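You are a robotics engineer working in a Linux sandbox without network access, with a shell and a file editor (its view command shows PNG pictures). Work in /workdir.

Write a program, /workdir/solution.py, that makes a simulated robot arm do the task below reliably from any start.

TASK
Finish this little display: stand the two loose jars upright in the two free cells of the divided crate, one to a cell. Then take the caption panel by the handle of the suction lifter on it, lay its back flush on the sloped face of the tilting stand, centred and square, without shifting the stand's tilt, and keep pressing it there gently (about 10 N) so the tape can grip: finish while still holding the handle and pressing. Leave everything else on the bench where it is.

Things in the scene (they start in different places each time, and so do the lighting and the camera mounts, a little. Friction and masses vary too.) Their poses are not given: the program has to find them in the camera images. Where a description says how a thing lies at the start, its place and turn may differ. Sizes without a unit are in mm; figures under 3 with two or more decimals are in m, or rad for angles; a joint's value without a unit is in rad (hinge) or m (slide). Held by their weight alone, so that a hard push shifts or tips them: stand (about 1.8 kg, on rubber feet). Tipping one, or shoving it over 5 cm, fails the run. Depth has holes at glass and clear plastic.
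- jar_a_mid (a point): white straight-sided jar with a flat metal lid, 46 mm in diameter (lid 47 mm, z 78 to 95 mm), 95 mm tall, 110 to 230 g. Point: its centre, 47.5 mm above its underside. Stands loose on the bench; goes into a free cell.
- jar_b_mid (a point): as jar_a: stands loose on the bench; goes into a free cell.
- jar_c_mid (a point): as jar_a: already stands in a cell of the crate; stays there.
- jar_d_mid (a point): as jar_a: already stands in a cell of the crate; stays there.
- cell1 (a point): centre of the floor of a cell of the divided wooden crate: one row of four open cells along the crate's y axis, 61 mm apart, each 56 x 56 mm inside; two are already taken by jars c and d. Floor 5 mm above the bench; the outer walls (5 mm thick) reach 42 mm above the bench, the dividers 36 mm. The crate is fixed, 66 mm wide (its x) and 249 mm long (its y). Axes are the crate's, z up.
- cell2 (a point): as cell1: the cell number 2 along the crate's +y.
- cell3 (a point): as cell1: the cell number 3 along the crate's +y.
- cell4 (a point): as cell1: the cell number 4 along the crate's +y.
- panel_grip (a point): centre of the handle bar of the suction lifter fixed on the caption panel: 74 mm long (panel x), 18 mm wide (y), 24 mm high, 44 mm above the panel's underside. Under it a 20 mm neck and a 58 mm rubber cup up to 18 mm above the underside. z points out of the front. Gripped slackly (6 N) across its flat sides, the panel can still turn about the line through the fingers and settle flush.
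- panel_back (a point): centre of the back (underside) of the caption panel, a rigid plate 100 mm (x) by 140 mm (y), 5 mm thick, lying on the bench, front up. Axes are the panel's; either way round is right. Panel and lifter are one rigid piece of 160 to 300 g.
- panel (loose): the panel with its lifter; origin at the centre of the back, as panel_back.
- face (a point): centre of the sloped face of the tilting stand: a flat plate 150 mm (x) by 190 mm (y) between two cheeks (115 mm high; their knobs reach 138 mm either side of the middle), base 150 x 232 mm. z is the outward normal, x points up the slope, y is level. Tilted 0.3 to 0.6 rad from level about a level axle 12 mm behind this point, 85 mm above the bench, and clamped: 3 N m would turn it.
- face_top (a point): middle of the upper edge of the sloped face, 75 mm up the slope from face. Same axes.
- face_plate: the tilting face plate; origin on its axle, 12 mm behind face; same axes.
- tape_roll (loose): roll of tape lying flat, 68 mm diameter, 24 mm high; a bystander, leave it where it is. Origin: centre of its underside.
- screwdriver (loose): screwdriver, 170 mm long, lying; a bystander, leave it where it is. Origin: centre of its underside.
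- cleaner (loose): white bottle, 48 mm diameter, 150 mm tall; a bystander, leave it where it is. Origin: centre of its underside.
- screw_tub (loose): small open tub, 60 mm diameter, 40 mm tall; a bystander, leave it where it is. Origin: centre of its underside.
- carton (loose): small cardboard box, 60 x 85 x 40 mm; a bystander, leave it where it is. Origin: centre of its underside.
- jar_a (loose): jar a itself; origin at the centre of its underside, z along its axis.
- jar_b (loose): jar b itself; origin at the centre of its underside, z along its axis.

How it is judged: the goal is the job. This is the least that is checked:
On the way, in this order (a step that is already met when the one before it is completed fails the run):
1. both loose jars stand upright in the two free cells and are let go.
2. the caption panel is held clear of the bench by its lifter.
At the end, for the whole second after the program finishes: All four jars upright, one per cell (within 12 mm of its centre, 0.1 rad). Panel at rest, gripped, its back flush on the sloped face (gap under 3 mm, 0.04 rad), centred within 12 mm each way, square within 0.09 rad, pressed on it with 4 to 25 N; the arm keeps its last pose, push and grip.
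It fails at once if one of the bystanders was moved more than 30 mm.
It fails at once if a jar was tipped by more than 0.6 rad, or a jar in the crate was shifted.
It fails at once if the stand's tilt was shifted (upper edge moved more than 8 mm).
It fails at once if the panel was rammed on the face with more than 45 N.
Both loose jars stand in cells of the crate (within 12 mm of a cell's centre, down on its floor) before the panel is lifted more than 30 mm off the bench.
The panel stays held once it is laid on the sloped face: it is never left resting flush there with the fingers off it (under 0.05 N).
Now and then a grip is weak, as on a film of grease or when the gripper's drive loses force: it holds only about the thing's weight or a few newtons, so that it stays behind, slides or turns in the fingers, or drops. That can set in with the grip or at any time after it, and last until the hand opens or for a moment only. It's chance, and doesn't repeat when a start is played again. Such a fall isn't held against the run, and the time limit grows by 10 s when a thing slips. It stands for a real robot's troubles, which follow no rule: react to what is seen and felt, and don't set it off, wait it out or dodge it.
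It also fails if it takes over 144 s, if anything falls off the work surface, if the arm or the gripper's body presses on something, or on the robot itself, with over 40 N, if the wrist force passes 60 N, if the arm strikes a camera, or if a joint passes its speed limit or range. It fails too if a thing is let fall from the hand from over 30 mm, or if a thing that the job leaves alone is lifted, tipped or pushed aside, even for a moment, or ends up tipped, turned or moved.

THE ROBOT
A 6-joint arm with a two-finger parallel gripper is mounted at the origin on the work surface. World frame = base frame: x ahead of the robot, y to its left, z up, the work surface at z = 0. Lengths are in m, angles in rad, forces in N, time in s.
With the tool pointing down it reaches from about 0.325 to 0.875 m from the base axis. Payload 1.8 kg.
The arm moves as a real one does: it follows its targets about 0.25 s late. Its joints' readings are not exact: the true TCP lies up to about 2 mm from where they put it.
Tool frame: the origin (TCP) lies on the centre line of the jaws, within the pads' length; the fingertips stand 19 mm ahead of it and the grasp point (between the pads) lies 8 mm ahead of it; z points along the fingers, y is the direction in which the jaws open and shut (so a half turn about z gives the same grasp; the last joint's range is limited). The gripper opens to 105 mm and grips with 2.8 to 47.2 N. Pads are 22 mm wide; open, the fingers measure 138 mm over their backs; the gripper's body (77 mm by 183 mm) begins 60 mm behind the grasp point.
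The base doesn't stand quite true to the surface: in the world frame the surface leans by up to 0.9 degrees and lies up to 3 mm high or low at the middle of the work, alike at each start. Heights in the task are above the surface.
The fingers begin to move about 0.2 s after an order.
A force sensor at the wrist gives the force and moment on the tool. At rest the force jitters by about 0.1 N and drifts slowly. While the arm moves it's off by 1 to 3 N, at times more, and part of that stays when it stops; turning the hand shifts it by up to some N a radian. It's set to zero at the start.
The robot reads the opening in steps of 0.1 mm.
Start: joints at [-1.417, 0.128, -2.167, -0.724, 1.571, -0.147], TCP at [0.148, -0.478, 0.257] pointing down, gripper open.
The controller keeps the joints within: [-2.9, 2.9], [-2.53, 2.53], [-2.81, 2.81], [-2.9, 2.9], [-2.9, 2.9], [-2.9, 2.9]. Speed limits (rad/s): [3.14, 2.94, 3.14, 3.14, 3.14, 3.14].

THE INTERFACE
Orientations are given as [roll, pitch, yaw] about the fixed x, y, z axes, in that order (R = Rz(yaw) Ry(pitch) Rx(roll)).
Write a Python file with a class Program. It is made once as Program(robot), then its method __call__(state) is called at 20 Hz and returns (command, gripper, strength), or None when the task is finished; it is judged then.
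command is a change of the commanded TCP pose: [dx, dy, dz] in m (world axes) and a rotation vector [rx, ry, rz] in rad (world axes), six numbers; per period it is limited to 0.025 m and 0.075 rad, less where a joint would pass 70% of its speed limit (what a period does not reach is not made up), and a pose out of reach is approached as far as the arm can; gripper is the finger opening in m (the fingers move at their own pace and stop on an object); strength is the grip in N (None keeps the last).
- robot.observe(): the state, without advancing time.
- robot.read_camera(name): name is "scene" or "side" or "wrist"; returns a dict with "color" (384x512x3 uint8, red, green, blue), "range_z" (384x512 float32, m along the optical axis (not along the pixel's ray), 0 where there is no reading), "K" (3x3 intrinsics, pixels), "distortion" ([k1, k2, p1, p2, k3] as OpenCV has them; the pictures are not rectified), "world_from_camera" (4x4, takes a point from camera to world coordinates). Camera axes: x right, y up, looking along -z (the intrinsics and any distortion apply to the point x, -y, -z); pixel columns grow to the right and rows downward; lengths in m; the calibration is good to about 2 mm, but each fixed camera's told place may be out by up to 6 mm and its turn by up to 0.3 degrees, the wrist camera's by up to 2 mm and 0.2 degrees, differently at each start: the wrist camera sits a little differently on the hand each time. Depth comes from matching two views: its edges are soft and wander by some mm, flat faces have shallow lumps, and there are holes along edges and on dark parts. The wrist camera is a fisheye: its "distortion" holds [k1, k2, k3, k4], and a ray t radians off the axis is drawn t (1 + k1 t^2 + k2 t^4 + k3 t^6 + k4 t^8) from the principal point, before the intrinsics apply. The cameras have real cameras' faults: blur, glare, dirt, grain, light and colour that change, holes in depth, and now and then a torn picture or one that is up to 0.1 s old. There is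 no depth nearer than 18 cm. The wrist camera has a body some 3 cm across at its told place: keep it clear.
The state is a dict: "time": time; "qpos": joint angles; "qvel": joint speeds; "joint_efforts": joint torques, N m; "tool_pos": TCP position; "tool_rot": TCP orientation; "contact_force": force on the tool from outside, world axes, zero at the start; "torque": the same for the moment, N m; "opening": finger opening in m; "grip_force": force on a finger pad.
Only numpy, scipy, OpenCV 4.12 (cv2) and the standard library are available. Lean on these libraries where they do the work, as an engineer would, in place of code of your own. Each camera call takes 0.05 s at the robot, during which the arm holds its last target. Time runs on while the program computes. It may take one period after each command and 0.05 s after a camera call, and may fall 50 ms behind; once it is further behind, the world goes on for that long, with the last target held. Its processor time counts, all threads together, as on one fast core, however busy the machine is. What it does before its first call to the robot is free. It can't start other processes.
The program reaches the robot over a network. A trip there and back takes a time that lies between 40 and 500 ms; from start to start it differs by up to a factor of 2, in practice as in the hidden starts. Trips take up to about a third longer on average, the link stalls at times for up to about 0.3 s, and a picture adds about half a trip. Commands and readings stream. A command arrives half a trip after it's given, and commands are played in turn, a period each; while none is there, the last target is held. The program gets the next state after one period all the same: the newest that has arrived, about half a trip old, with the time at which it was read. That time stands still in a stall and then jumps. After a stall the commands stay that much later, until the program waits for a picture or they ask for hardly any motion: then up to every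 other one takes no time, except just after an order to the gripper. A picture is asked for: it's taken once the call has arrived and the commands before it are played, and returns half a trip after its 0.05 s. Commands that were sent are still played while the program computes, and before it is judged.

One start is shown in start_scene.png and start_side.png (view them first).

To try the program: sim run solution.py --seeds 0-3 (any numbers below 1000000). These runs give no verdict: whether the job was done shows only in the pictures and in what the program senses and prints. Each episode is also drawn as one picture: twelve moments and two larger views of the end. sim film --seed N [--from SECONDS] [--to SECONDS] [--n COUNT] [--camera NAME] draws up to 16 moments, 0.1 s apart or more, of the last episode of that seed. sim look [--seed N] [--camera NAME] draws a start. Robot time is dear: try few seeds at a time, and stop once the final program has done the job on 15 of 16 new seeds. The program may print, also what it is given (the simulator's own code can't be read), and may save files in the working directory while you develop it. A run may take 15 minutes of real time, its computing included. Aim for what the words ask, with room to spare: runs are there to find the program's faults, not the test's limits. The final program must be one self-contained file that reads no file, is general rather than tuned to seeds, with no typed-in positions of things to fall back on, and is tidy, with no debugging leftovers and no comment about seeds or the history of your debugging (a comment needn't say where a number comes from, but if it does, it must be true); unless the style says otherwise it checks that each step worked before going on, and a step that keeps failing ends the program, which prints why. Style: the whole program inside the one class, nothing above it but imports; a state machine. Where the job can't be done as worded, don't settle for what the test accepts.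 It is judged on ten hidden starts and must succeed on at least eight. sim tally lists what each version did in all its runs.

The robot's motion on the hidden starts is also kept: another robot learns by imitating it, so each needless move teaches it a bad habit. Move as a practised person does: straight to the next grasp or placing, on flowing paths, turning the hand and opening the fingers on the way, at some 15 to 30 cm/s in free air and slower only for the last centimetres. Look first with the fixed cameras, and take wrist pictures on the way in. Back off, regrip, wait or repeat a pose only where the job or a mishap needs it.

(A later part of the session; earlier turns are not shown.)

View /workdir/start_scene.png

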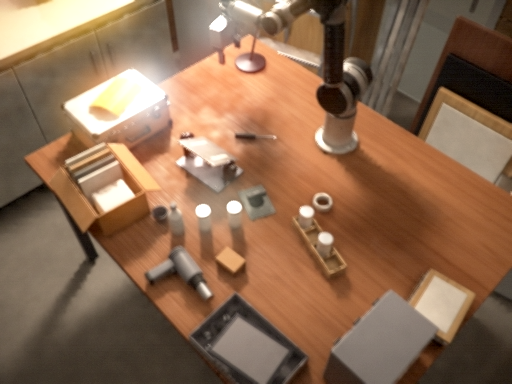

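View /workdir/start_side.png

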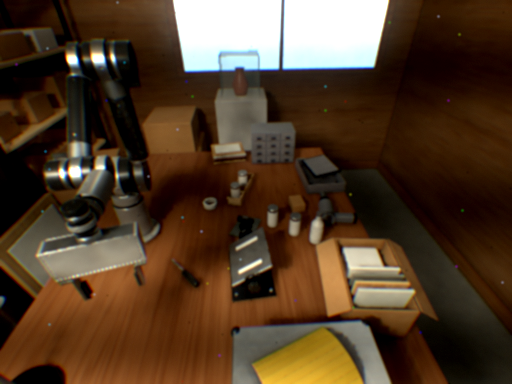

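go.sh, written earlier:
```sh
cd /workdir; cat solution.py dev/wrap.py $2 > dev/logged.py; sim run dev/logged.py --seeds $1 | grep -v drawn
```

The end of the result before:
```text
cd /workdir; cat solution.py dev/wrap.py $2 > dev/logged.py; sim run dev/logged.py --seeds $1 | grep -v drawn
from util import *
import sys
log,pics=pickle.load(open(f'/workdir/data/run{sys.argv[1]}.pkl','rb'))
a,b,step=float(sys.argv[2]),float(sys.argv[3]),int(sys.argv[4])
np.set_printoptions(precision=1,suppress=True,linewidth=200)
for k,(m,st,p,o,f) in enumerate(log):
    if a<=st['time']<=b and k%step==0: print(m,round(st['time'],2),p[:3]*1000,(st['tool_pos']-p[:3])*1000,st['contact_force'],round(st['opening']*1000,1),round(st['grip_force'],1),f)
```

```bash
cd /workdir && sim film --seed 400 --from 10 --to 14 --n 16 --camera wrist; sim film --seed 400 --from 22 --to 26 --n 16 --camera wrist;  sim film --seed 400 --from 26 --to 42 --n 16 --camera side
```

```text
picture: /workdir/pics/part_6_400.png
picture: /workdir/pics/part_7_400.png
picture: /workdir/pics/part_8_400.png
```

View /workdir/pics/part_6_400.png

View /workdir/pics/part_7_400.png

View /workdir/pics/part_8_400.png

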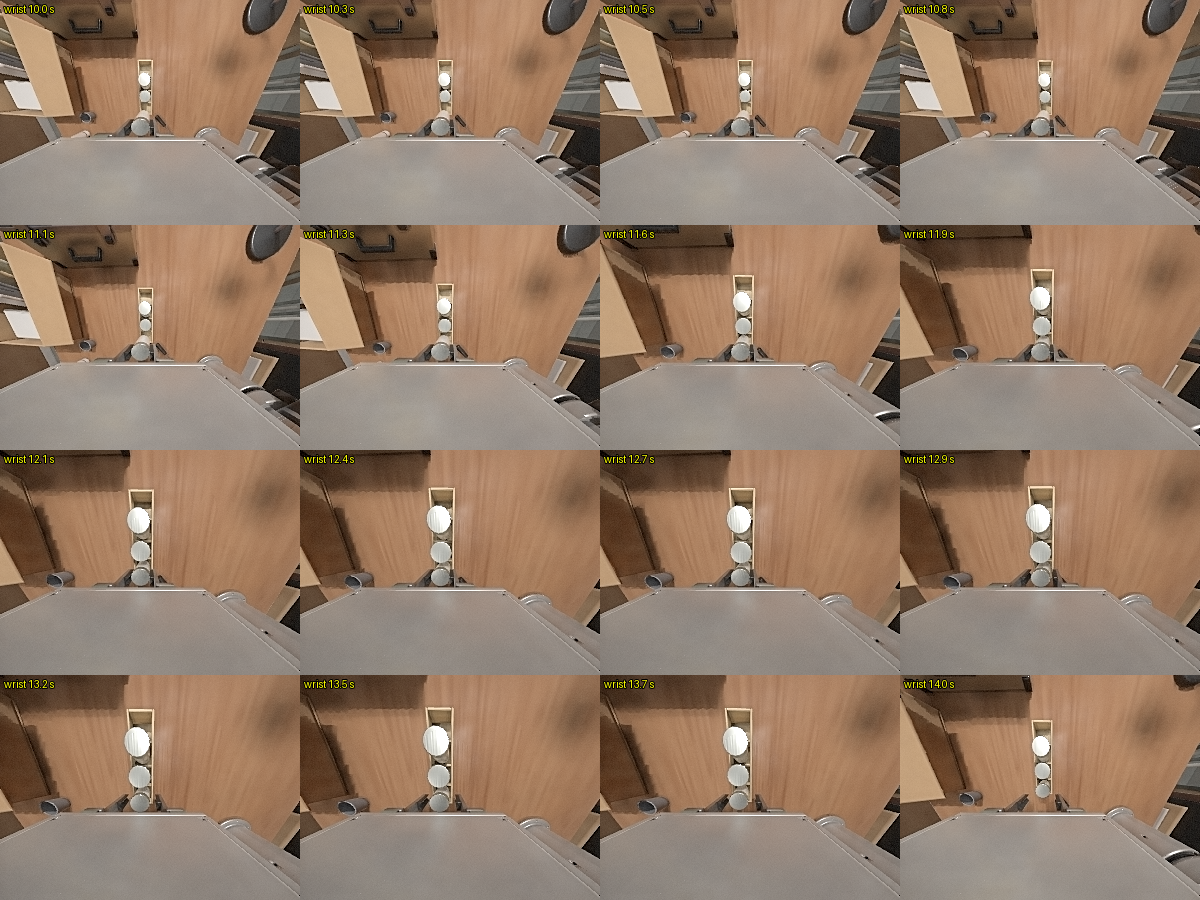

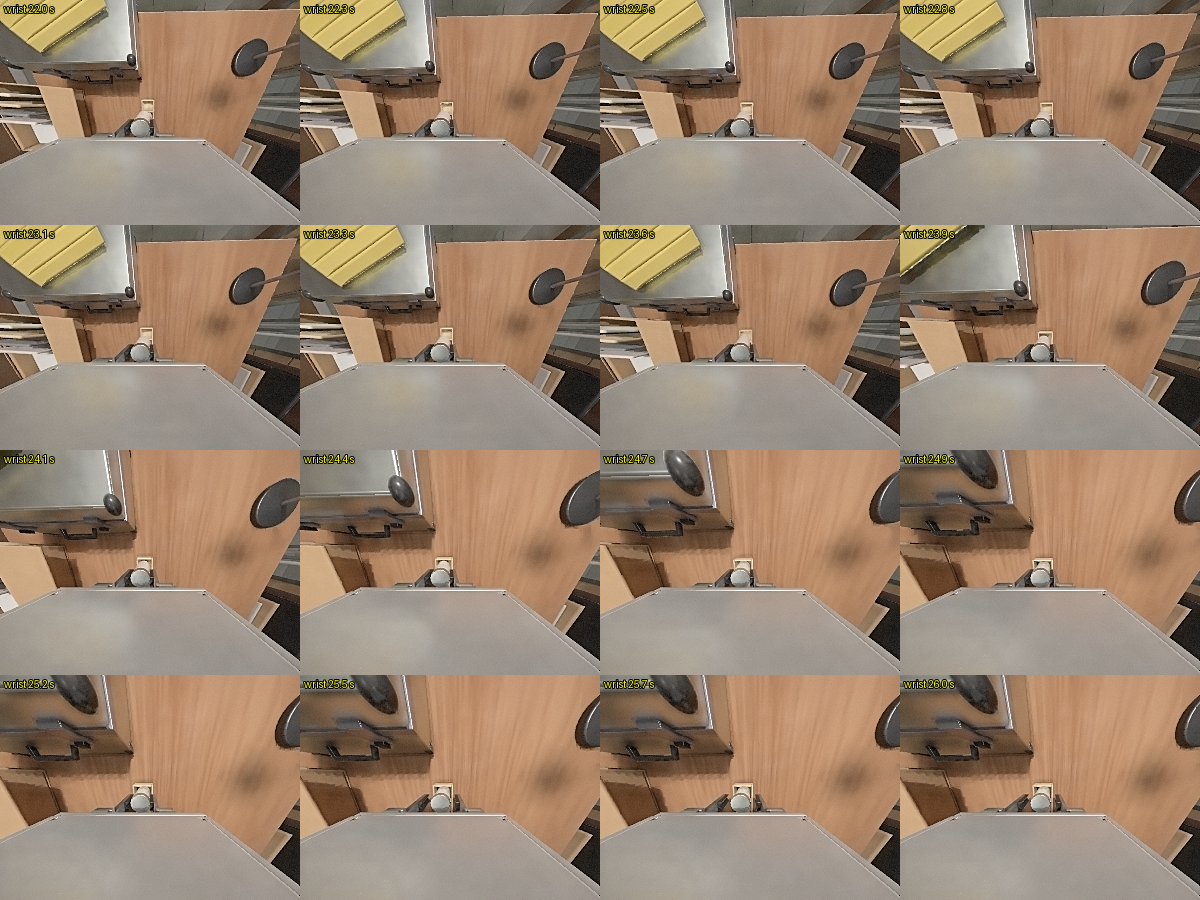

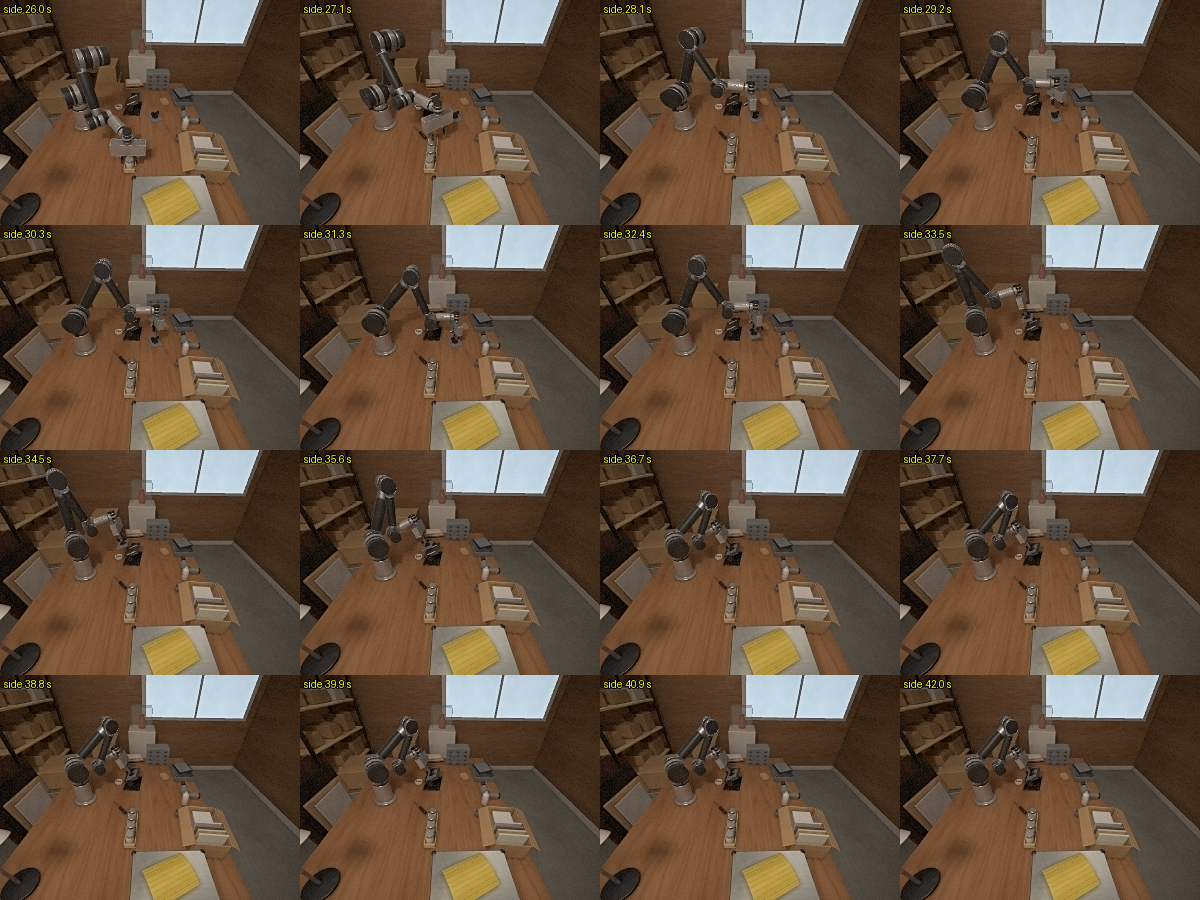

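```bash
cd /workdir && bash dev/go.sh 400; ls -t data | head -2; cd dev; python3 - <<'E'
import pickle,numpy as np,glob,os
f=max(glob.glob('/workdir/data/run*.pkl'),key=os.path.getmtime)
log,pics=pickle.load(open(f,'rb'))
import itertools
for m,g in itertools.groupby(log,key=lambda r:r[0]):
    g=list(g); F=[np.linalg.norm(r[1]['contact_force']) for r in g]
    print(m,round(g[0][1]['time'],1),round(max(F),1),np.round(g[-1][2][:3]*1000,1))
E
```

```bash
cd /workdir && sed -n 420,1000p solution.py
```

```text
seed 400: ran (42.1 s, 0.22 s of it while the program computed)
  peaks (forces smoothed over 0.04 s; joint_speed as a share of its limit): {'wrist_N': 9.79, 'joint_speed': 0.44}
  printed:
    Done: the panel is pressed on the face with 11.4 N.
    run 38 survey@0.0 reach_jar@0.0 grasp_jar@5.3 carry_jar@7.2 insert_jar@10.1 release_jar@12.1 reach_jar@12.8 grasp_jar@16.5 carry_jar@18.3 insert_jar@22.6 release_jar@24.6 reach_panel@25.3 grasp_panel@29.2 carry_panel@31.0 lay_panel@34.3 press_panel@38.8 check_panel@39.7 None@40.4
    crate [ 2.1 -1.5 -2.8] | foot [-2.3  0.1 78.2] hold 78.2 | crate [-0.2 -1.   5.9] | foot [-2.1  0.1 78.5] hold 78.5 | face [ -0.6   0.5  -0.7 -12.1  -3.6 -35.7] | carry_panel [-3.  -0.4 -3.7  2.6 -4.  -3. ] | check_panel [ 2.7  0.5 -1.3  0.9 -1.1 -0.5]
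    min grip share 1.00, max |q6| 1.82
1 run
run38.pkl
run37.pkl
survey 0.0 0.0 [ 148.1 -477.   256.6]
reach_jar 0.0 2.8 [488.5  14.  167.2]
grasp_jar 5.3 1.6 [487.9  24.5  74.9]
carry_jar 7.2 7.9 [ 409.3 -213.8  201.2]
insert_jar 10.1 2.7 [ 406.8 -226.3   79.3]
release_jar 12.1 1.7 [ 406.8 -226.3   79.3]
reach_jar 12.8 3.0 [674.8 186.4 168.5]
grasp_jar 16.5 2.0 [673.1 196.8  76.7]
carry_jar 18.3 6.9 [ 408.5 -399.9  198.8]
insert_jar 22.6 3.5 [ 401.8 -410.1   78.6]
release_jar 24.6 2.7 [ 401.8 -410.1   78.6]
reach_panel 25.3 5.7 [577.6  86.1 137.1]
grasp_panel 29.2 5.0 [579.9  90.9  54.6]
carry_panel 31.0 8.6 [283.8 223.4 215.8]
lay_panel 34.3 4.4 [346.1 229.5 144.8]
press_panel 38.8 10.7 [346.1 229.5 144.8]
check_panel 39.7 10.7 [346.1 229.5 144.8]
None 40.4 10.7 [346.1 229.5 144.8]
```

```text
        yield from self.release(opening)

    def push(self):
        return self.now["contact_force"] @ self.face[:3, 2] - self.tare

    def wait_for_steady_push(self):
        yield from self.hold(0.6)
        readings = {}
        for _ in range(40):
            yield self.pose
            readings[self.now["time"]] = self.push()
            recent = list(readings.values())[-6:]
            if len(recent) == 6 and abs(np.mean(recent[:3]) - np.mean(recent[3:])) < 0.25:
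                return

    # ---------------------------------------------------------------- motion

    def stroke(self, change, speed, ramp=0.4, turn_rate=1.1):
        """Per-period steps that make a change of pose, with eased start and stop."""
        cruise = max(np.linalg.norm(change[:3]) / speed, np.linalg.norm(change[3:]) / turn_rate)
        duration = cruise + ramp if cruise > ramp else 2 * np.sqrt(cruise * ramp)
        count = max(int(np.ceil(duration / self.PERIOD)), 2)
        weights = signal.windows.tukey(count + 1, min(1.0, 2 * ramp / (count * self.PERIOD)))[1:-1]
        return np.outer(weights / weights.sum(), change)

    @staticmethod
    def blend(strokes):
        """Sum (first period, steps) strokes that overlap in time into one path of offsets."""
        total = np.zeros((max(first + len(steps) for first, steps in strokes), 6))
        for first, steps in strokes:
            total[first:first + len(steps)] += steps
        return total.cumsum(axis=0)

    def move(self, goal, speed, ramp=0.4):
        yield from self.pose + self.stroke(goal - self.pose, speed, ramp).cumsum(axis=0)

    def descend(self, goal):
        """Line up in the first part of the way down."""
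        change, self.free_force = goal - self.pose, self.now["contact_force"]
        yield from self.pose + self.blend([(0, self.stroke((1 - self.UP) * change, 0.1, 0.25)),
                                           (0, self.stroke(self.UP * change, 0.16))])

    def short_of(self, goal):
        """Stop a little early about the base, which sticks if the correction after a picture reverses it."""
        tangent = np.array([-goal[1], goal[0], 0, 0, 0, 0]) / np.hypot(*goal[:2])
        return goal - tangent * np.clip(tangent @ (goal - self.pose), -0.01, 0.01)

    def travel(self, goal, load=None, opening=None):
        """Rise, cross and sink in one flowing move: the quickest that clears the things on the bench."""
        start = self.pose
        points = self.hand_points() if load is None else np.vstack([self.hand_points(), load])
        obstacles = self.grown(self.height, 0.012)
        across = self.stroke((1 - self.UP) * (goal - start), 0.26)
        plans = []
        for top in max(start[2], goal[2]) + np.arange(0, 0.16, 0.02):
            rise, sink = self.stroke(self.UP * (top - start[2]), 0.2), self.stroke(self.UP * (goal[2] - top), 0.18)
            for lead, trail in itertools.product((0.2, 0.4, 0.6, 0.8), (0.2, 0.5, 0.8)):
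                cross_at = int(lead * len(rise))
                sink_at = max(cross_at + len(across) - int((1 - trail) * len(sink)), len(rise) - 4, 0)
                plans.append((sink_at + len(sink) + 100 * top, [(0, rise), (cross_at, across), (sink_at, sink)]))
        best, best_room = None, -np.inf
        for _, strokes in sorted(plans, key=lambda plan: plan[0]):
            offsets = self.blend(strokes)
            followed = signal.lfilter([0.3], [1, -0.7], offsets, axis=0)[::2]
            under_way = np.linalg.norm(followed * [1, 1, 0, 0.1, 0.1, 0.1], axis=1) > 0.005
            room = self.headroom(start + followed, points, obstacles)[under_way].min(initial=1.0)
            if room > best_room + 0.002:
                best, best_room = start + offsets, room
            if room > 0.024:
                break
        for k, pose in enumerate(best):
            if opening is not None and k == len(best) // 2:
                self.opening = opening
            yield pose

    def resynchronise(self):
        """Adopt the measured pose if the arm has come to rest short of its target, as at a joint limit."""
        error = (np.r_[self.now["tool_pos"], self.now["tool_rot"]] - self.pose + np.pi) % (2 * np.pi) - np.pi
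        at_rest = np.abs(self.now["qvel"]).max() < 0.03
        if at_rest and (np.linalg.norm(error[:3]) > 0.006 or np.linalg.norm(error[3:]) > 0.03):
            self.pose = self.pose + error

    def hand_points(self):
        """Points on the fingers, the gripper's body, the wrist and the wrist camera."""
        reach = (self.held_width or self.opening) / 2
        fingers = [(x, side * (reach + y), 0.019) for x in (-0.011, 0.011) for y in (0, 0.017) for side in (-1, 1)]
        body = itertools.product(np.linspace(-0.039, 0.039, 4), np.linspace(-0.092, 0.092, 9), (-0.052, -0.11))
        wrist = itertools.product((-0.05, 0.05), (-0.03, 0.0, 0.03), (-0.16, -0.2, -0.24))
        camera = np.add(self.CAMERA_POSE[:3], [*itertools.product((-0.018, 0.018), repeat=3)])
        return np.vstack([fingers, *body, *wrist, camera])

    def jar_points(self):
        return np.insert(self.outline(0.02, 0.02, 0.02), 2, self.JAR_HOLD, axis=1)

    def lying_jar_points(self):
        return np.insert(self.outline(0.08, self.JAR_RADIUS, 0.02), 2, 0.045, axis=1)

    def panel_points(self):
        plate = np.vstack([self.outline(*self.PANEL_HALF, 0.02), self.outline(0.02, 0.04, 0.02)])
        return np.insert(plate, 2, self.PANEL_HOLD, axis=1)

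    def headroom(self, poses, points, obstacles):
        """For each hand pose, how far the lowest of the points is above the obstacles."""
        turns = Rotation.from_euler("xyz", poses[:, 3:]).as_matrix()
        world = points @ turns.transpose(0, 2, 1) + poses[:, None, :3]
        return (self.above_bench(world) - self.sample(obstacles, world[..., :2])).min(axis=1)

    def roomiest(self, poses, cost, heights):
        """The cheapest of the poses that suit the arm and leave the hand most room."""
        poses = np.array(poses)
        last_joint = np.arctan2(poses[:, 1], poses[:, 0]) - 0.15 - poses[:, 5]
        cost = cost + 100.0 * (np.abs(last_joint) > 2.65)
        for margin, penalty in ((0.024, 1.0), (0.012, 4.0), (0.004, 10.0)):
            cost += penalty * (self.headroom(poses, self.hand_points(), self.grown(heights, margin)) < 0.005)
        return poses[cost.argmin()]

    def turning_spot(self, yaw):
        """The nearest free place, lying across the arm, where the hand can lean either way."""
        xy = self.map_xy[6::6, ::6].reshape(-1, 2)
        xy = xy[(np.abs(np.hypot(*xy.T) - 0.54) < 0.17) & (self.sample(self.grown(self.height, 0.07), xy, 1.0) < 0.012)]
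        if not len(xy):
            return None
        yaws = np.arctan2(xy[:, 1], xy[:, 0])
        yaws += np.pi / 2 * np.sign(yaw - yaws)
        obstacles, free = self.grown(self.height, 0.016), np.ones(len(xy), bool)
        behind_fingers = self.hand_points()[self.hand_points()[:, 2] < 0]
        for lean in (-np.pi / 4, 0, np.pi / 4):
            poses = np.array([self.leaning(spot, self.LYING_HOLD, lean, way) for spot, way in zip(xy, yaws)])
            free &= self.headroom(poses, behind_fingers, obstacles) > 0.01
        return min(np.c_[xy, yaws][free], key=lambda spot: np.linalg.norm(spot[:2] - self.pose[:2]), default=None)

    def cell_yaw(self):
        """A yaw at which the fingers open across the crate, away from the neighbouring jars."""
        yaws = self.nearest_half_turn(self.crate[2] + np.pi / 2, 0.0) + np.pi * np.arange(-1, 2)
        poses = [self.upright(self.cell_xy(self.cell), self.CELL_FLOOR + self.JAR_HOLD, yaw) for yaw in yaws]
        beside = np.any(np.abs(self.unplaced(self.crate, self.map_xy)) > (0.06, 0.13), axis=-1)
        return self.roomiest(poses, np.abs(yaws - self.pose[5]), self.height * beside)[5]

    # ---------------------------------------------------------------- geometry

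    @staticmethod
    def frame(pose):
        matrix = np.eye(4)
        matrix[:3, :3], matrix[:3, 3] = Rotation.from_euler("xyz", pose[3:]).as_matrix(), pose[:3]
        return matrix

    def shift(self, x, y, z, yaw=0.0):
        return self.frame([x, y, z, 0, 0, yaw])

    @staticmethod
    def pose_of(frame):
        roll, pitch, yaw = Rotation.from_matrix(frame[:3, :3]).as_euler("xyz")
        return np.r_[frame[:3, 3], roll % (2 * np.pi), pitch, yaw]

    @staticmethod
    def within(frame, points):
        return (points - frame[:3, 3]) @ frame[:3, :3]

    @staticmethod
    def plane_frame(origin, normal, ahead):
        z = normal / np.linalg.norm(normal)
        y = np.cross(z, ahead) / np.linalg.norm(np.cross(z, ahead))
        return np.vstack([np.c_[np.cross(y, z), y, z, origin], [0, 0, 0, 1]])

    @staticmethod
    def agree(a, b, distance, angle):
        turn = Rotation.from_matrix(a[:3, :3].T @ b[:3, :3]).magnitude()
        return np.linalg.norm(a[:3, 3] - b[:3, 3]) < distance and turn < angle

    def wedge(self, panel, face):
        """The gap under one corner of the panel when the opposite one touches the face."""
        return 2 * np.abs(face[:3, 2] @ panel[:3, :2]) @ self.PANEL_HALF

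    @staticmethod
    def nearest_half_turn(yaw, near):
        return near + (yaw - near + np.pi / 2) % np.pi - np.pi / 2

    def upright(self, xy, height, yaw):
        return np.r_[xy, self.bench @ [*xy, 1] + height, np.pi, 0, yaw]

    def leaning(self, xy, height, pitch, yaw):
        """The hand pose with this pitch and yaw whose grasp point is at this place and height."""
        pose = self.upright(xy, height, yaw) + [0, 0, 0, 0, pitch, 0]
        return pose - np.r_[self.GRASP_POINT * self.frame(pose)[:3, 2], 0, 0, 0]

    def bench_frame(self, place, height):
        return self.plane_frame(self.upright(place[:2], height, 0)[:3], np.r_[-self.bench[:2], 1],
                                [np.cos(place[2]), np.sin(place[2]), 0])

    def above_bench(self, points):
        return points[..., 2] - points[..., :2] @ self.bench[:2] - self.bench[2]

    def cell_xy(self, cell):
        along = np.array([-np.sin(self.crate[2]), np.cos(self.crate[2])])
        return self.crate[:2] + np.multiply.outer((cell - 1.5) * self.CELL_PITCH, along)

    @staticmethod
    def placed(places, local):
        """Plane points, given in a thing's own axes, for each of the thing's places."""
        x, y, yaw = np.asarray(places).T[..., None]
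        cos, sin = np.cos(yaw), np.sin(yaw)
        return np.stack([x + cos * local[:, 0] - sin * local[:, 1], y + sin * local[:, 0] + cos * local[:, 1]], -1)

    @staticmethod
    def unplaced(place, xy):
        cos, sin = np.cos(place[2]), np.sin(place[2])
        return (xy - place[:2]) @ np.array([[cos, -sin], [sin, cos]])

    @staticmethod
    def outline(half_x, half_y, step=0.008):
        xs, ys = (np.linspace(-half, half, int(2 * half / step) + 2) for half in (half_x, half_y))
        return np.array([(x, y) for x in xs for y in ys if abs(x) == half_x or abs(y) == half_y])

    @staticmethod
    def around(place, reach, count, yaws):
        span = np.linspace(-reach, reach, count)
        return np.asarray(place) + np.stack(np.meshgrid(span, span, yaws), -1).reshape(-1, 3)

    @staticmethod
    def fit_plane(points, bands, plane=(0.0, 0.0, 0.0)):
        """Fit z = a x + b y + c to the points in ever narrower bands about the last fit."""
        design = np.c_[points[:, :2], np.ones(len(points))]
        for band in bands:
            near = np.abs(points[:, 2] - design @ plane) < band
            if near.sum() < 100:
                return None
            plane = np.linalg.lstsq(design[near], points[near, 2], rcond=None)[0]
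        return plane

    def cloud(self, picture):
        """World point of every pixel; NaN where there is no depth."""
        depth, lens = picture["range_z"], np.asarray(picture["distortion"], float)
        key = picture["K"].tobytes()
        if key not in self.rays:
            pixels = np.indices(depth.shape, float)[::-1].reshape(2, -1).T[:, None]
            undistort = cv2.fisheye.undistortPoints if len(lens) == 4 else cv2.undistortPoints
            flat = undistort(np.ascontiguousarray(pixels), picture["K"], lens).reshape(*depth.shape, 2)
            self.rays[key] = np.dstack([flat[..., 0], -flat[..., 1], -np.ones(depth.shape)])
        camera = picture["world_from_camera"]
        return self.rays[key] * np.where(depth > 0, depth, np.nan)[..., None] @ camera[:3, :3].T + camera[:3, 3]

    # ---------------------------------------------------------------- fixed cameras

    def map_bench(self, pictures):
        """Fit the bench's plane and carve a height map: space is free if either camera sees through it.

        The two cameras' told places disagree, so each is first moved half the way to the other.
        """
        views = [(picture, *self.levelled(picture)) for picture in pictures]
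        levels = np.arange(0.022, 0.14, 0.008)
        first, second = (np.abs(self.cover(*view, levels, np.zeros(2))) < 0.005 for view in views)
        reach = 8
        overlap = sum(cv2.matchTemplate(np.pad(b, reach).astype(np.float32), a.astype(np.float32), cv2.TM_CCORR)
                      for a, b in zip(first, second))
        offset = (np.array(np.unravel_index(overlap.argmax(), overlap.shape)) - reach) * self.GRID
        levels = np.arange(0.002, 0.23, 0.004, dtype=np.float32)
        filled = np.fmin(self.cover(*views[0], levels, -offset / 2),
                         self.cover(*views[1], levels, offset / 2)) > 0
        self.bench = np.mean([plane for _, _, plane in views], axis=0)
        self.scene_offset = -offset / 2
        self.height = cv2.medianBlur((filled * (levels[:, None, None] + 0.002)).max(axis=0), 3)
        self.height[self.height > levels[-1]] += 0.08  # What reaches the top level may be taller.
        self.height = self.without(self.pose[:2], 0.1)  # The hand is no obstacle to itself.

    def cover(self, picture, points, plane, levels, offset):
        """For each level and map cell, how far above it the camera's ray through it ends."""
        hits = cv2.undistort(points[..., 2].astype(np.float32), picture["K"], np.asarray(picture["distortion"]))
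        project = picture["K"] @ np.diag([1, -1, -1]) @ np.linalg.inv(picture["world_from_camera"])[:3]
        x, y = self.MAP_CORNER + offset
        to_xy = np.array([[0, self.GRID, x], [self.GRID, 0, y], [0, 0, 1]])
        sheets = [np.insert(to_xy, 2, plane @ to_xy + [0, 0, level], axis=0) for level in levels]
        return np.array([cv2.warpPerspective(hits, project @ sheet, self.MAP_SHAPE[::-1], borderValue=np.nan,
                                             flags=cv2.INTER_NEAREST | cv2.WARP_INVERSE_MAP) - level
                         for sheet, level in zip(sheets, levels)])

    def levelled(self, picture):
        """A fixed camera's points with z above the bench as that camera sees it, and that plane."""
        points = self.cloud(picture)
        some = points[::3, ::3].reshape(-1, 3)
        on_map = np.all((some[:, :2] > self.map_xy[0, 0]) & (some[:, :2] < self.map_xy[-1, -1]), axis=1)
< truncated lines 281-319 >
...self.share(heights > 0.075, 0.03, 0.042) - 3 * self.share(heights > 0.118, 0, 0.026))
        stand = np.abs(self.unplaced(self.pose_of(self.face)[[0, 1, 5]], self.map_xy)) < (0.075, 0.14)
        return self.peaks(cv2.GaussianBlur(score, (0, 0), 1) * ~stand.all(axis=-1), count, 0.04, 0.4)

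    def find_crate(self, jars):
        """The place whose walls enclose two of the jars, and which jar stands in which cell."""
        raised = cv2.GaussianBlur((self.height > 0.02).astype(np.float32), (0, 0), 0.8)
        walls, outside = self.outline(0.028, 0.12), self.outline(0.045, 0.137)
        best = 0.35, None, None
        for a, b in itertools.combinations(range(len(jars)), 2):
            along = jars[b] - jars[a]
            apart = round(np.linalg.norm(along) / self.CELL_PITCH)
            along /= np.linalg.norm(along)
            for first in range(4 - apart):
                middle = (jars[a] + jars[b]) / 2 - along * self.CELL_PITCH * (first + apart / 2 - 1.5)
                places = self.around([*middle, np.arctan2(-along[0], along[1])], 0.006, 5,
                                     np.linspace(-0.2, 0.2, 11) / apart)
                score = (self.sample(raised, self.placed(places, walls)).mean(axis=1)
                         - self.sample(raised, self.placed(places, outside)).mean(axis=1))
                if score.max() > best[0]:
                    best = score.max(), places[score.argmax()], {first: a, first + apart: b}
        return best[1:]

    def find_panel(self, heights):
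        """A bar at the handle's height with the thin plate, and nothing taller, around it."""
        bar, thin, raised = np.abs(heights - 0.052) < 0.014, np.abs(heights - 0.008) < 0.006, heights > 0.025
        top = self.outline(0.03, 0.003)
        plate = np.array([*itertools.product(np.linspace(-0.04, 0.04, 7), (-0.06, -0.048, -0.036, 0.036, 0.048, 0.06))])
        clear = np.vstack([self.outline(0.046, 0.026), self.outline(0.048, 0.06, 0.016)])
        best = 0.75, None
        for xy in self.peaks(self.share(bar, 0, 0.012) - 2 * self.share(raised, 0.044, 0.056), 6, 0.05, 0.0):
            places = self.around([*xy, 0], 0.012, 7, np.arange(0, np.pi, 0.13))
            score = (self.sample(bar, self.placed(places, top)).mean(axis=1)
                     + self.sample(thin, self.placed(places, plate)).mean(axis=1)
                     - 3 * self.sample(raised, self.placed(places, clear), 1.0).mean(axis=1))
            if score.max() > best[0]:
                best = score.max(), places[score.argmax()]
        return best[1]

    def find_face(self):
        """The frame of the flattest patch with the slope and the height of the stand's face."""
        disc, x, y = self.ring(0, 0.05)
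        spread = (disc * x * x).sum()
        mean = cv2.filter2D(self.height, -1, disc)
        slope = np.hypot(*(cv2.filter2D(self.height, -1, disc * offset / spread) for offset in (x, y)))
        rough = np.sqrt(np.abs(cv2.filter2D(self.height ** 2, -1, disc) - mean ** 2 - slope ** 2 * spread))
        wrong_tilt = np.maximum(np.abs(np.arctan(slope) - 0.45) - 0.17, 0)
        cost = rough + 0.3 * np.abs(mean - self.FACE_HEIGHT) + 0.1 * wrong_tilt
        if cost.min() > 0.007:
            return None
        xy = self.map_xy[np.unravel_index(cost.argmin(), cost.shape)]
        points = np.dstack([self.map_xy, self.height])
        patch = np.linalg.norm(self.map_xy - xy, axis=-1) < 0.05
        plane = self.fit_plane(points[patch], (1.0,))
        inside = np.vstack([self.outline(0.065 - inset, 0.093 - inset) for inset in (0, 0.006, 0.012, 0.024)])
        for reach in (0.06, 0.02, 0.01):
            on_plane = np.abs(self.height - self.map_xy @ plane[:2] - plane[2]) < 0.007
            places = self.around([*xy, np.arctan2(plane[1], plane[0])], reach, 15, [0.0])
            place = places[self.sample(on_plane, self.placed(places, inside)).mean(axis=1).argmax()]
            xy, patch = place[:2], np.all(np.abs(self.unplaced(place, self.map_xy)) < (0.05, 0.08), axis=-1)
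            plane = self.fit_plane(points[patch], (0.012, 0.007, 0.005), plane)
            if plane is None:
                return None
        plane = plane + self.bench
        return self.plane_frame([*xy, plane @ [*xy, 1]], np.r_[-plane[:2], 1], [0, 0, 1])

    def empty_cells(self, picture):
        """The cells where the scene camera looks down through the place of a lid."""
        points, _ = self.levelled(picture)
        eye = picture["world_from_camera"][:3, 3]
        points = points[points[..., 2] < 0.11]
        lid = self.CELL_FLOOR + self.JAR_HEIGHT
        crossing = eye[:2] + (points[:, :2] - eye[:2]) * ((eye[2] - lid) / (eye[2] - points[:, 2]))[:, None]
        centres = self.cell_xy(np.arange(4)) + self.scene_offset
        seen = [points[np.linalg.norm(crossing - centre, axis=1) < 0.016, 2] for centre in centres]
        return [cell for cell, z in enumerate(seen) if len(z) > 25 and np.percentile(z, 85) < 0.07]

    # ---------------------------------------------------------------- wrist camera

    def look(self, fit, settle=0.4):
        """Let the arm catch up, take a wrist picture and fit it; a second one if that fails."""
        yield from self.hold(settle)
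        for _ in range(2):
            found = fit(self.wrist_view())
            yield self.pose
            if found is not None:
                break
        self.resynchronise()
        return found

    def look_around(self):
        """A view from high over where a thing was last seen, its height map and where it shows bare bench.

        If the hand is there already it turns, so that the gripper hides another part of the bench.
        """
        self.opening = self.JAR_OPENING
        goal = self.upright(self.last_seen, self.SEARCH_VIEW, self.pose[5])
        if np.linalg.norm(goal - self.pose) < 0.01:
            goal[5] += 2.0 * np.sign(np.arctan2(goal[1], goal[0]) - goal[5])
        yield from self.travel(goal)
        view = yield from self.look(lambda view: view)
        cells = np.round((view["points"][:, :2] - self.MAP_CORNER) / self.GRID).astype(int)
        on_map = np.all((cells >= 0) & (cells < self.MAP_SHAPE), axis=1)
        heights = np.full(self.MAP_SHAPE, -1.0, np.float32)
        np.maximum.at(heights, tuple(cells[on_map].T), self.above_bench(view["points"][on_map]))
        return view, cv2.medianBlur(np.maximum(heights, 0), 3), np.abs(heights) < 0.01

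    def wrist_view(self):
        """Points, colours, eye and hand frame of a wrist picture, which also renews the bench's plane."""
        picture = self.robot.read_camera("wrist")
        camera = picture["world_from_camera"]
        points = self.cloud(picture)
        apart = np.linalg.norm(points[..., :2] - camera[:2, 3], axis=-1)
        plane = self.fit_plane(points[apart < 0.3][::7], (0.012, 0.005, 0.003, 0.002), self.bench)
        if plane is not None:
            self.bench = plane
        return {"points": points[apart < 0.45], "colors": picture["color"][apart < 0.45],
                "eye": camera[:3, 3], "hand": camera @ self.camera_from_tool}

    def fit_outline(self, view, frame, half, rounding, band):
        """Slide a flat top's frame in its plane so that rays end on it inside its outline and pass outside.

        The outline is a rectangle of these half sizes with rounded corners. None if it doesn't fit.
        """
        points, eye = self.within(frame, view["points"]), self.within(frame, view["eye"])
        points = points[points[:, 2] < band]
        crossing = eye[:2] + (points[:, :2] - eye[:2]) * (eye[2] / (eye[2] - points[:, 2]))[:, None]
        on_top = points[:, 2] > -band

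        def beyond(place, xy):
            excess = np.abs(self.unplaced(place, xy)) - half + rounding
            return np.linalg.norm(np.maximum(excess, 0), axis=1) + np.minimum(excess.max(axis=1), 0) - rounding

        place = np.zeros(3)
        for blur, stride in ((0.004, 5), (0.001, 1)):
            edge = np.flatnonzero(np.abs(beyond(place, crossing)) < 6 * blur)[::stride]
            if min(on_top[edge].sum(), (~on_top[edge]).sum()) < 20:
                return None
            place = optimize.least_squares(
                lambda p: np.r_[special.expit(-beyond(p, crossing[edge]) / blur) - on_top[edge], p[2]],
                place, x_scale=(0.002, 0.002, 0.03), ftol=1e-3, max_nfev=12).x
        if np.mean((beyond(place, crossing[edge]) < 0) == on_top[edge]) < 0.8:
            return None
        return frame @ self.shift(*place[:2], 0, place[2])

    def fit_plate(self, view, frame, half, reach):
        """Fit a rectangular plate's plane, then its edges, starting within reach of this frame."""
        points = self.within(frame, view["points"])
        inside = np.all(np.abs(points[:, :2]) < np.subtract(half, 0.008), axis=1)
        plane = self.fit_plane(points[inside], (reach, reach / 2, 0.003, 0.002, 0.002))
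        if plane is None:
            return None
        frame = frame @ self.plane_frame([0, 0, plane[2]], np.r_[-plane[:2], 1], [1, 0, 0])
        return self.fit_outline(view, frame, half, 0.0, 0.0025)

    def top_points(self, view, xy, height, radius):
        """Places of the points at this height in the patch nearest to xy."""
        points = view["points"]
        points = points[np.abs(self.above_bench(points) - height) < 0.004, :2]
        for _ in range(3):
            patch = points[np.linalg.norm(points - xy, axis=1) < radius]
            if len(patch) < 80:
                return None
            xy = patch.mean(axis=0)
        return patch

    def fit_lid(self, view, xy, floor=0.0):
        """The centre of a lid near xy: a full, flat disc of the right size with nothing above it."""
        top, radius = floor + self.JAR_HEIGHT, self.JAR_RADIUS + 0.0005
        lid = self.top_points(view, xy, top, 0.032)
        if lid is None:
            return None
        frame = self.fit_outline(view, self.bench_frame([*lid.mean(axis=0), 0], top), (radius, radius), radius, 0.003)
        if frame is None:
            return None
        points = self.within(frame, view["points"])
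        middle = points[(np.linalg.norm(points[:, :2], axis=1) < 0.014) & (points[:, 2] > -0.02), 2]
        return frame[:2, 3] if len(middle) > 40 and np.mean(np.abs(middle) < 0.003) > 0.85 else None

    def fit_crate(self, view):
        """Refine the crate's place by laying the points at wall height on its walls and dividers."""
        points = view["points"]
        height, local = self.above_bench(points), self.unplaced(self.crate, points[:, :2])
        walls = points[(height > 0.02) & (height < 0.046) & np.all(np.abs(local) < (0.048, 0.14), axis=1), :2]
        if len(walls) < 100:
            return None

        def off_walls(place):
            x, y = np.abs(self.unplaced(place, walls)).T
            side = np.hypot(x - self.CELL_PITCH / 2, np.maximum(y - 2 * self.CELL_PITCH, 0))
            cross = np.hypot(np.maximum(x - self.CELL_PITCH / 2, 0),
                             y - np.minimum(np.round(y / self.CELL_PITCH), 2) * self.CELL_PITCH)
            return np.maximum(np.minimum(side, cross) - 0.002, 0)

        place = self.crate
        for scale in (0.005, 0.0015):
            place = optimize.least_squares(off_walls, place, loss="cauchy", f_scale=scale,
                                           x_scale=(0.002, 0.002, 0.02), max_nfev=25).x
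        return place if np.mean(off_walls(place) < 0.002) > 0.6 else None

    def fit_foot(self, view):
        """The centre of the held jar's underside in the tool frame."""
        points = self.within(view["hand"], view["points"])
        points = points[(np.linalg.norm(points[:, :2], axis=1) < 0.05) & (points[:, 2] < self.jar_hold + 0.04)]
        wall = points[np.abs(points[:, 2] - self.jar_hold + 0.014) < 0.014, :2]
        if len(wall) < 30:
            return None
        centre = optimize.least_squares(lambda c: np.linalg.norm(wall - c, axis=1) - self.JAR_RADIUS, np.zeros(2),
                                        loss="cauchy", f_scale=0.001, x_scale=0.002).x
        on_wall = np.abs(np.linalg.norm(points[:, :2] - centre, axis=1) - self.JAR_RADIUS) < 0.0015
        if on_wall.sum() < 30:
            return None
        lowest = np.percentile(points[on_wall, 2], 96) + 0.002
        has_slid = abs(lowest - self.jar_hold) > 0.006
        return np.r_[centre, lowest if has_slid else self.jar_hold]

    def fit_crate_and_foot(self, view):
        crate, foot = self.fit_crate(view), self.fit_foot(view)
        return None if crate is None or foot is None else (crate, foot)

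    def fit_lying_panel(self, view):
        handle = self.top_points(view, self.panel[:2], self.HANDLE_TOP, 0.05)
        if handle is None:
            return None
        along = np.linalg.eigh(np.cov(handle.T))[1][:, 1]
        guess = self.bench_frame([*handle.mean(axis=0), np.arctan2(along[1], along[0])], self.PANEL_THICKNESS)
        frame = self.fit_plate(view, guess, self.PANEL_HALF, 0.005)
        return None if frame is None else self.pose_of(frame)[[0, 1, 5]]

    def fit_face_and_panel(self, view, hand_on_panel):
        """The face's frame, and the hand's frame as seen from the back of the panel that it holds."""
        to_front = self.shift(0, 0, self.PANEL_THICKNESS)
        face = self.fit_plate(view, self.face, self.FACE_HALF, 0.015)
        front = self.fit_plate(view, view["hand"] @ np.linalg.inv(hand_on_panel) @ to_front, self.PANEL_HALF, 0.01)
        return None if face is None or front is None else (face, to_front @ np.linalg.inv(front) @ view["hand"])

    def find_lying_jar(self, view, heights):
        """The place of a new ridge of a lying jar's size, its yaw pointing to the lid."""
        ridges = ndimage.binary_opening(np.abs(heights - 2 * self.JAR_RADIUS + 0.003) < 0.008, np.ones((4, 4)))
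        labels, count = ndimage.label(ridges)
        sizes = ndimage.sum_labels(self.height < 0.025, labels, np.arange(1, count + 1))
        if sizes.max(initial=0) < 60:
            return None
        patch = self.grown((labels == sizes.argmax() + 1).astype(np.float32), 0.004)
        top = np.abs(self.above_bench(view["points"]) - 2 * self.JAR_RADIUS + 0.001) < 0.005
        top &= self.sample(patch, view["points"][:, :2]) > 0.5
        xy, colors = view["points"][top, :2], view["colors"][top].astype(float)
        axis = np.linalg.eigh(np.cov(xy.T))[1][:, 1]
        along = (xy - xy.mean(axis=0)) @ axis
        ends = np.percentile(along, [1, 99])
        if abs(ends[1] - ends[0] - self.JAR_HEIGHT) > 0.015:
            return None
        body = np.median(colors[np.abs(along - ends.mean()) < 0.025], axis=0)
        unlike = [np.abs(colors[np.abs(along - ends.mean() - side * 0.038) < 0.006] - body).mean() for side in (-1, 1)]
        to_lid = axis * np.sign(unlike[1] - unlike[0])
        return np.r_[xy.mean(axis=0) + ends.mean() * axis, np.arctan2(to_lid[1], to_lid[0])]
```

```bash
cd /workdir && sim film --seed 400 --from 10 --to 14 --n 16 --camera wrist; sim film --seed 400 --from 22 --to 26 --n 16 --camera wrist; python3 - <<'E'
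import cv2,numpy as np
rows=[]
for n in (6,9,7,10):
    im=cv2.imread(f'pics/part_{n}_400.png')
    rows.append(np.hstack([cv2.resize(im[(k//4)*225+100:(k//4)*225+145,(k%4)*300+120:(k%4)*300+165],None,fx=4,fy=4,interpolation=cv2.INTER_CUBIC) for k in (0,2,4,6,8,10,11,12)]))
cv2.imwrite('pics/cmp400.png',np.vstack(rows))
E
```

```bash
cd /workdir && sim run solution.py --seeds 408-415 | grep -v -e printed; sim tally | tail -3
```

```text
picture: /workdir/pics/part_9_400.png
picture: /workdir/pics/part_10_400.png
```

```text
seed 408: ran (42.91 s, 0.25 s of it while the program computed)
  peaks (forces smoothed over 0.04 s; joint_speed as a share of its limit): {'wrist_N': 9.96, 'joint_speed': 0.39}
    Done: the panel is pressed on the face with 11.9 N.
seed 409: ran (41.53 s, 0.24 s of it while the program computed)
  peaks (forces smoothed over 0.04 s; joint_speed as a share of its limit): {'wrist_N': 9.97, 'joint_speed': 0.45}
    Done: the panel is pressed on the face with 10.9 N.
seed 410: ran (41.76 s, 0.23 s of it while the program computed)
  peaks (forces smoothed over 0.04 s; joint_speed as a share of its limit): {'wrist_N': 8.8, 'joint_speed': 0.49}
    Done: the panel is pressed on the face with 10.5 N.
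seed 411: ran (78.95 s, 0.23 s of it while the program computed)
  peaks (forces smoothed over 0.04 s; joint_speed as a share of its limit): {'wrist_N': 9.35, 'joint_speed': 0.55}
    44.6 s: the panel does not lie true on the face; trying again.
    55.5 s: the panel does not lie true on the face; trying again.
    66.3 s: the panel does not lie true on the face; trying again.
    Giving up: the panel does not lie true on the face.
seed 412: ran (38.67 s, 0.23 s of it while the program computed)
  peaks (forces smoothed over 0.04 s; joint_speed as a share of its limit): {'wrist_N': 9.07, 'joint_speed': 0.49}
    Done: the panel is pressed on the face with 10.9 N.
seed 413: ran (37.56 s, 0.17 s of it while the program computed)
  peaks (forces smoothed over 0.04 s; joint_speed as a share of its limit): {'wrist_N': 9.36, 'joint_speed': 0.45}
    Done: the panel is pressed on the face with 10.7 N.
seed 414: ran (37.09 s, 0.27 s of it while the program computed)
  peaks (forces smoothed over 0.04 s; joint_speed as a share of its limit): {'wrist_N': 8.76, 'joint_speed': 0.52}
    Done: the panel is pressed on the face with 10.4 N.
seed 415: ran (36.68 s, 0.27 s of it while the program computed)
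  peaks (forces smoothed over 0.04 s; joint_speed as a share of its limit): {'wrist_N': 8.23, 'joint_speed': 0.47}
    Done: the panel is pressed on the face with 9.5 N.
seed 408 drawn, picture: /workdir/pics/film_104_408.png
seed 409 drawn, picture: /workdir/pics/film_104_409.png
seed 410 drawn, picture: /workdir/pics/film_104_410.png
seed 411 drawn, picture: /workdir/pics/film_104_411.png
seed 412 drawn, picture: /workdir/pics/film_104_412.png
seed 413 drawn, picture: /workdir/pics/film_104_413.png
seed 414 drawn, picture: /workdir/pics/film_104_414.png
seed 415 drawn, picture: /workdir/pics/film_104_415.png
8 run
version 25, dev/logged.py: 1 runs, on seeds 313; peak wrist force 36 N, highest fall 0 mm, largest shift of a thing to be left alone 0 mm
version 26, solution.py as it stands: 16 runs, on seeds 400-415; peak wrist force 33 N, highest fall 2 mm, largest shift of a thing to be left alone 0 mm
version 27, dev/logged.py: 1 runs, on seeds 400; peak wrist force 10 N, highest fall 0 mm, largest shift of a thing to be left alone 0 mm
```

View /workdir/pics/cmp400.png

View /workdir/pics/film_104_411.png

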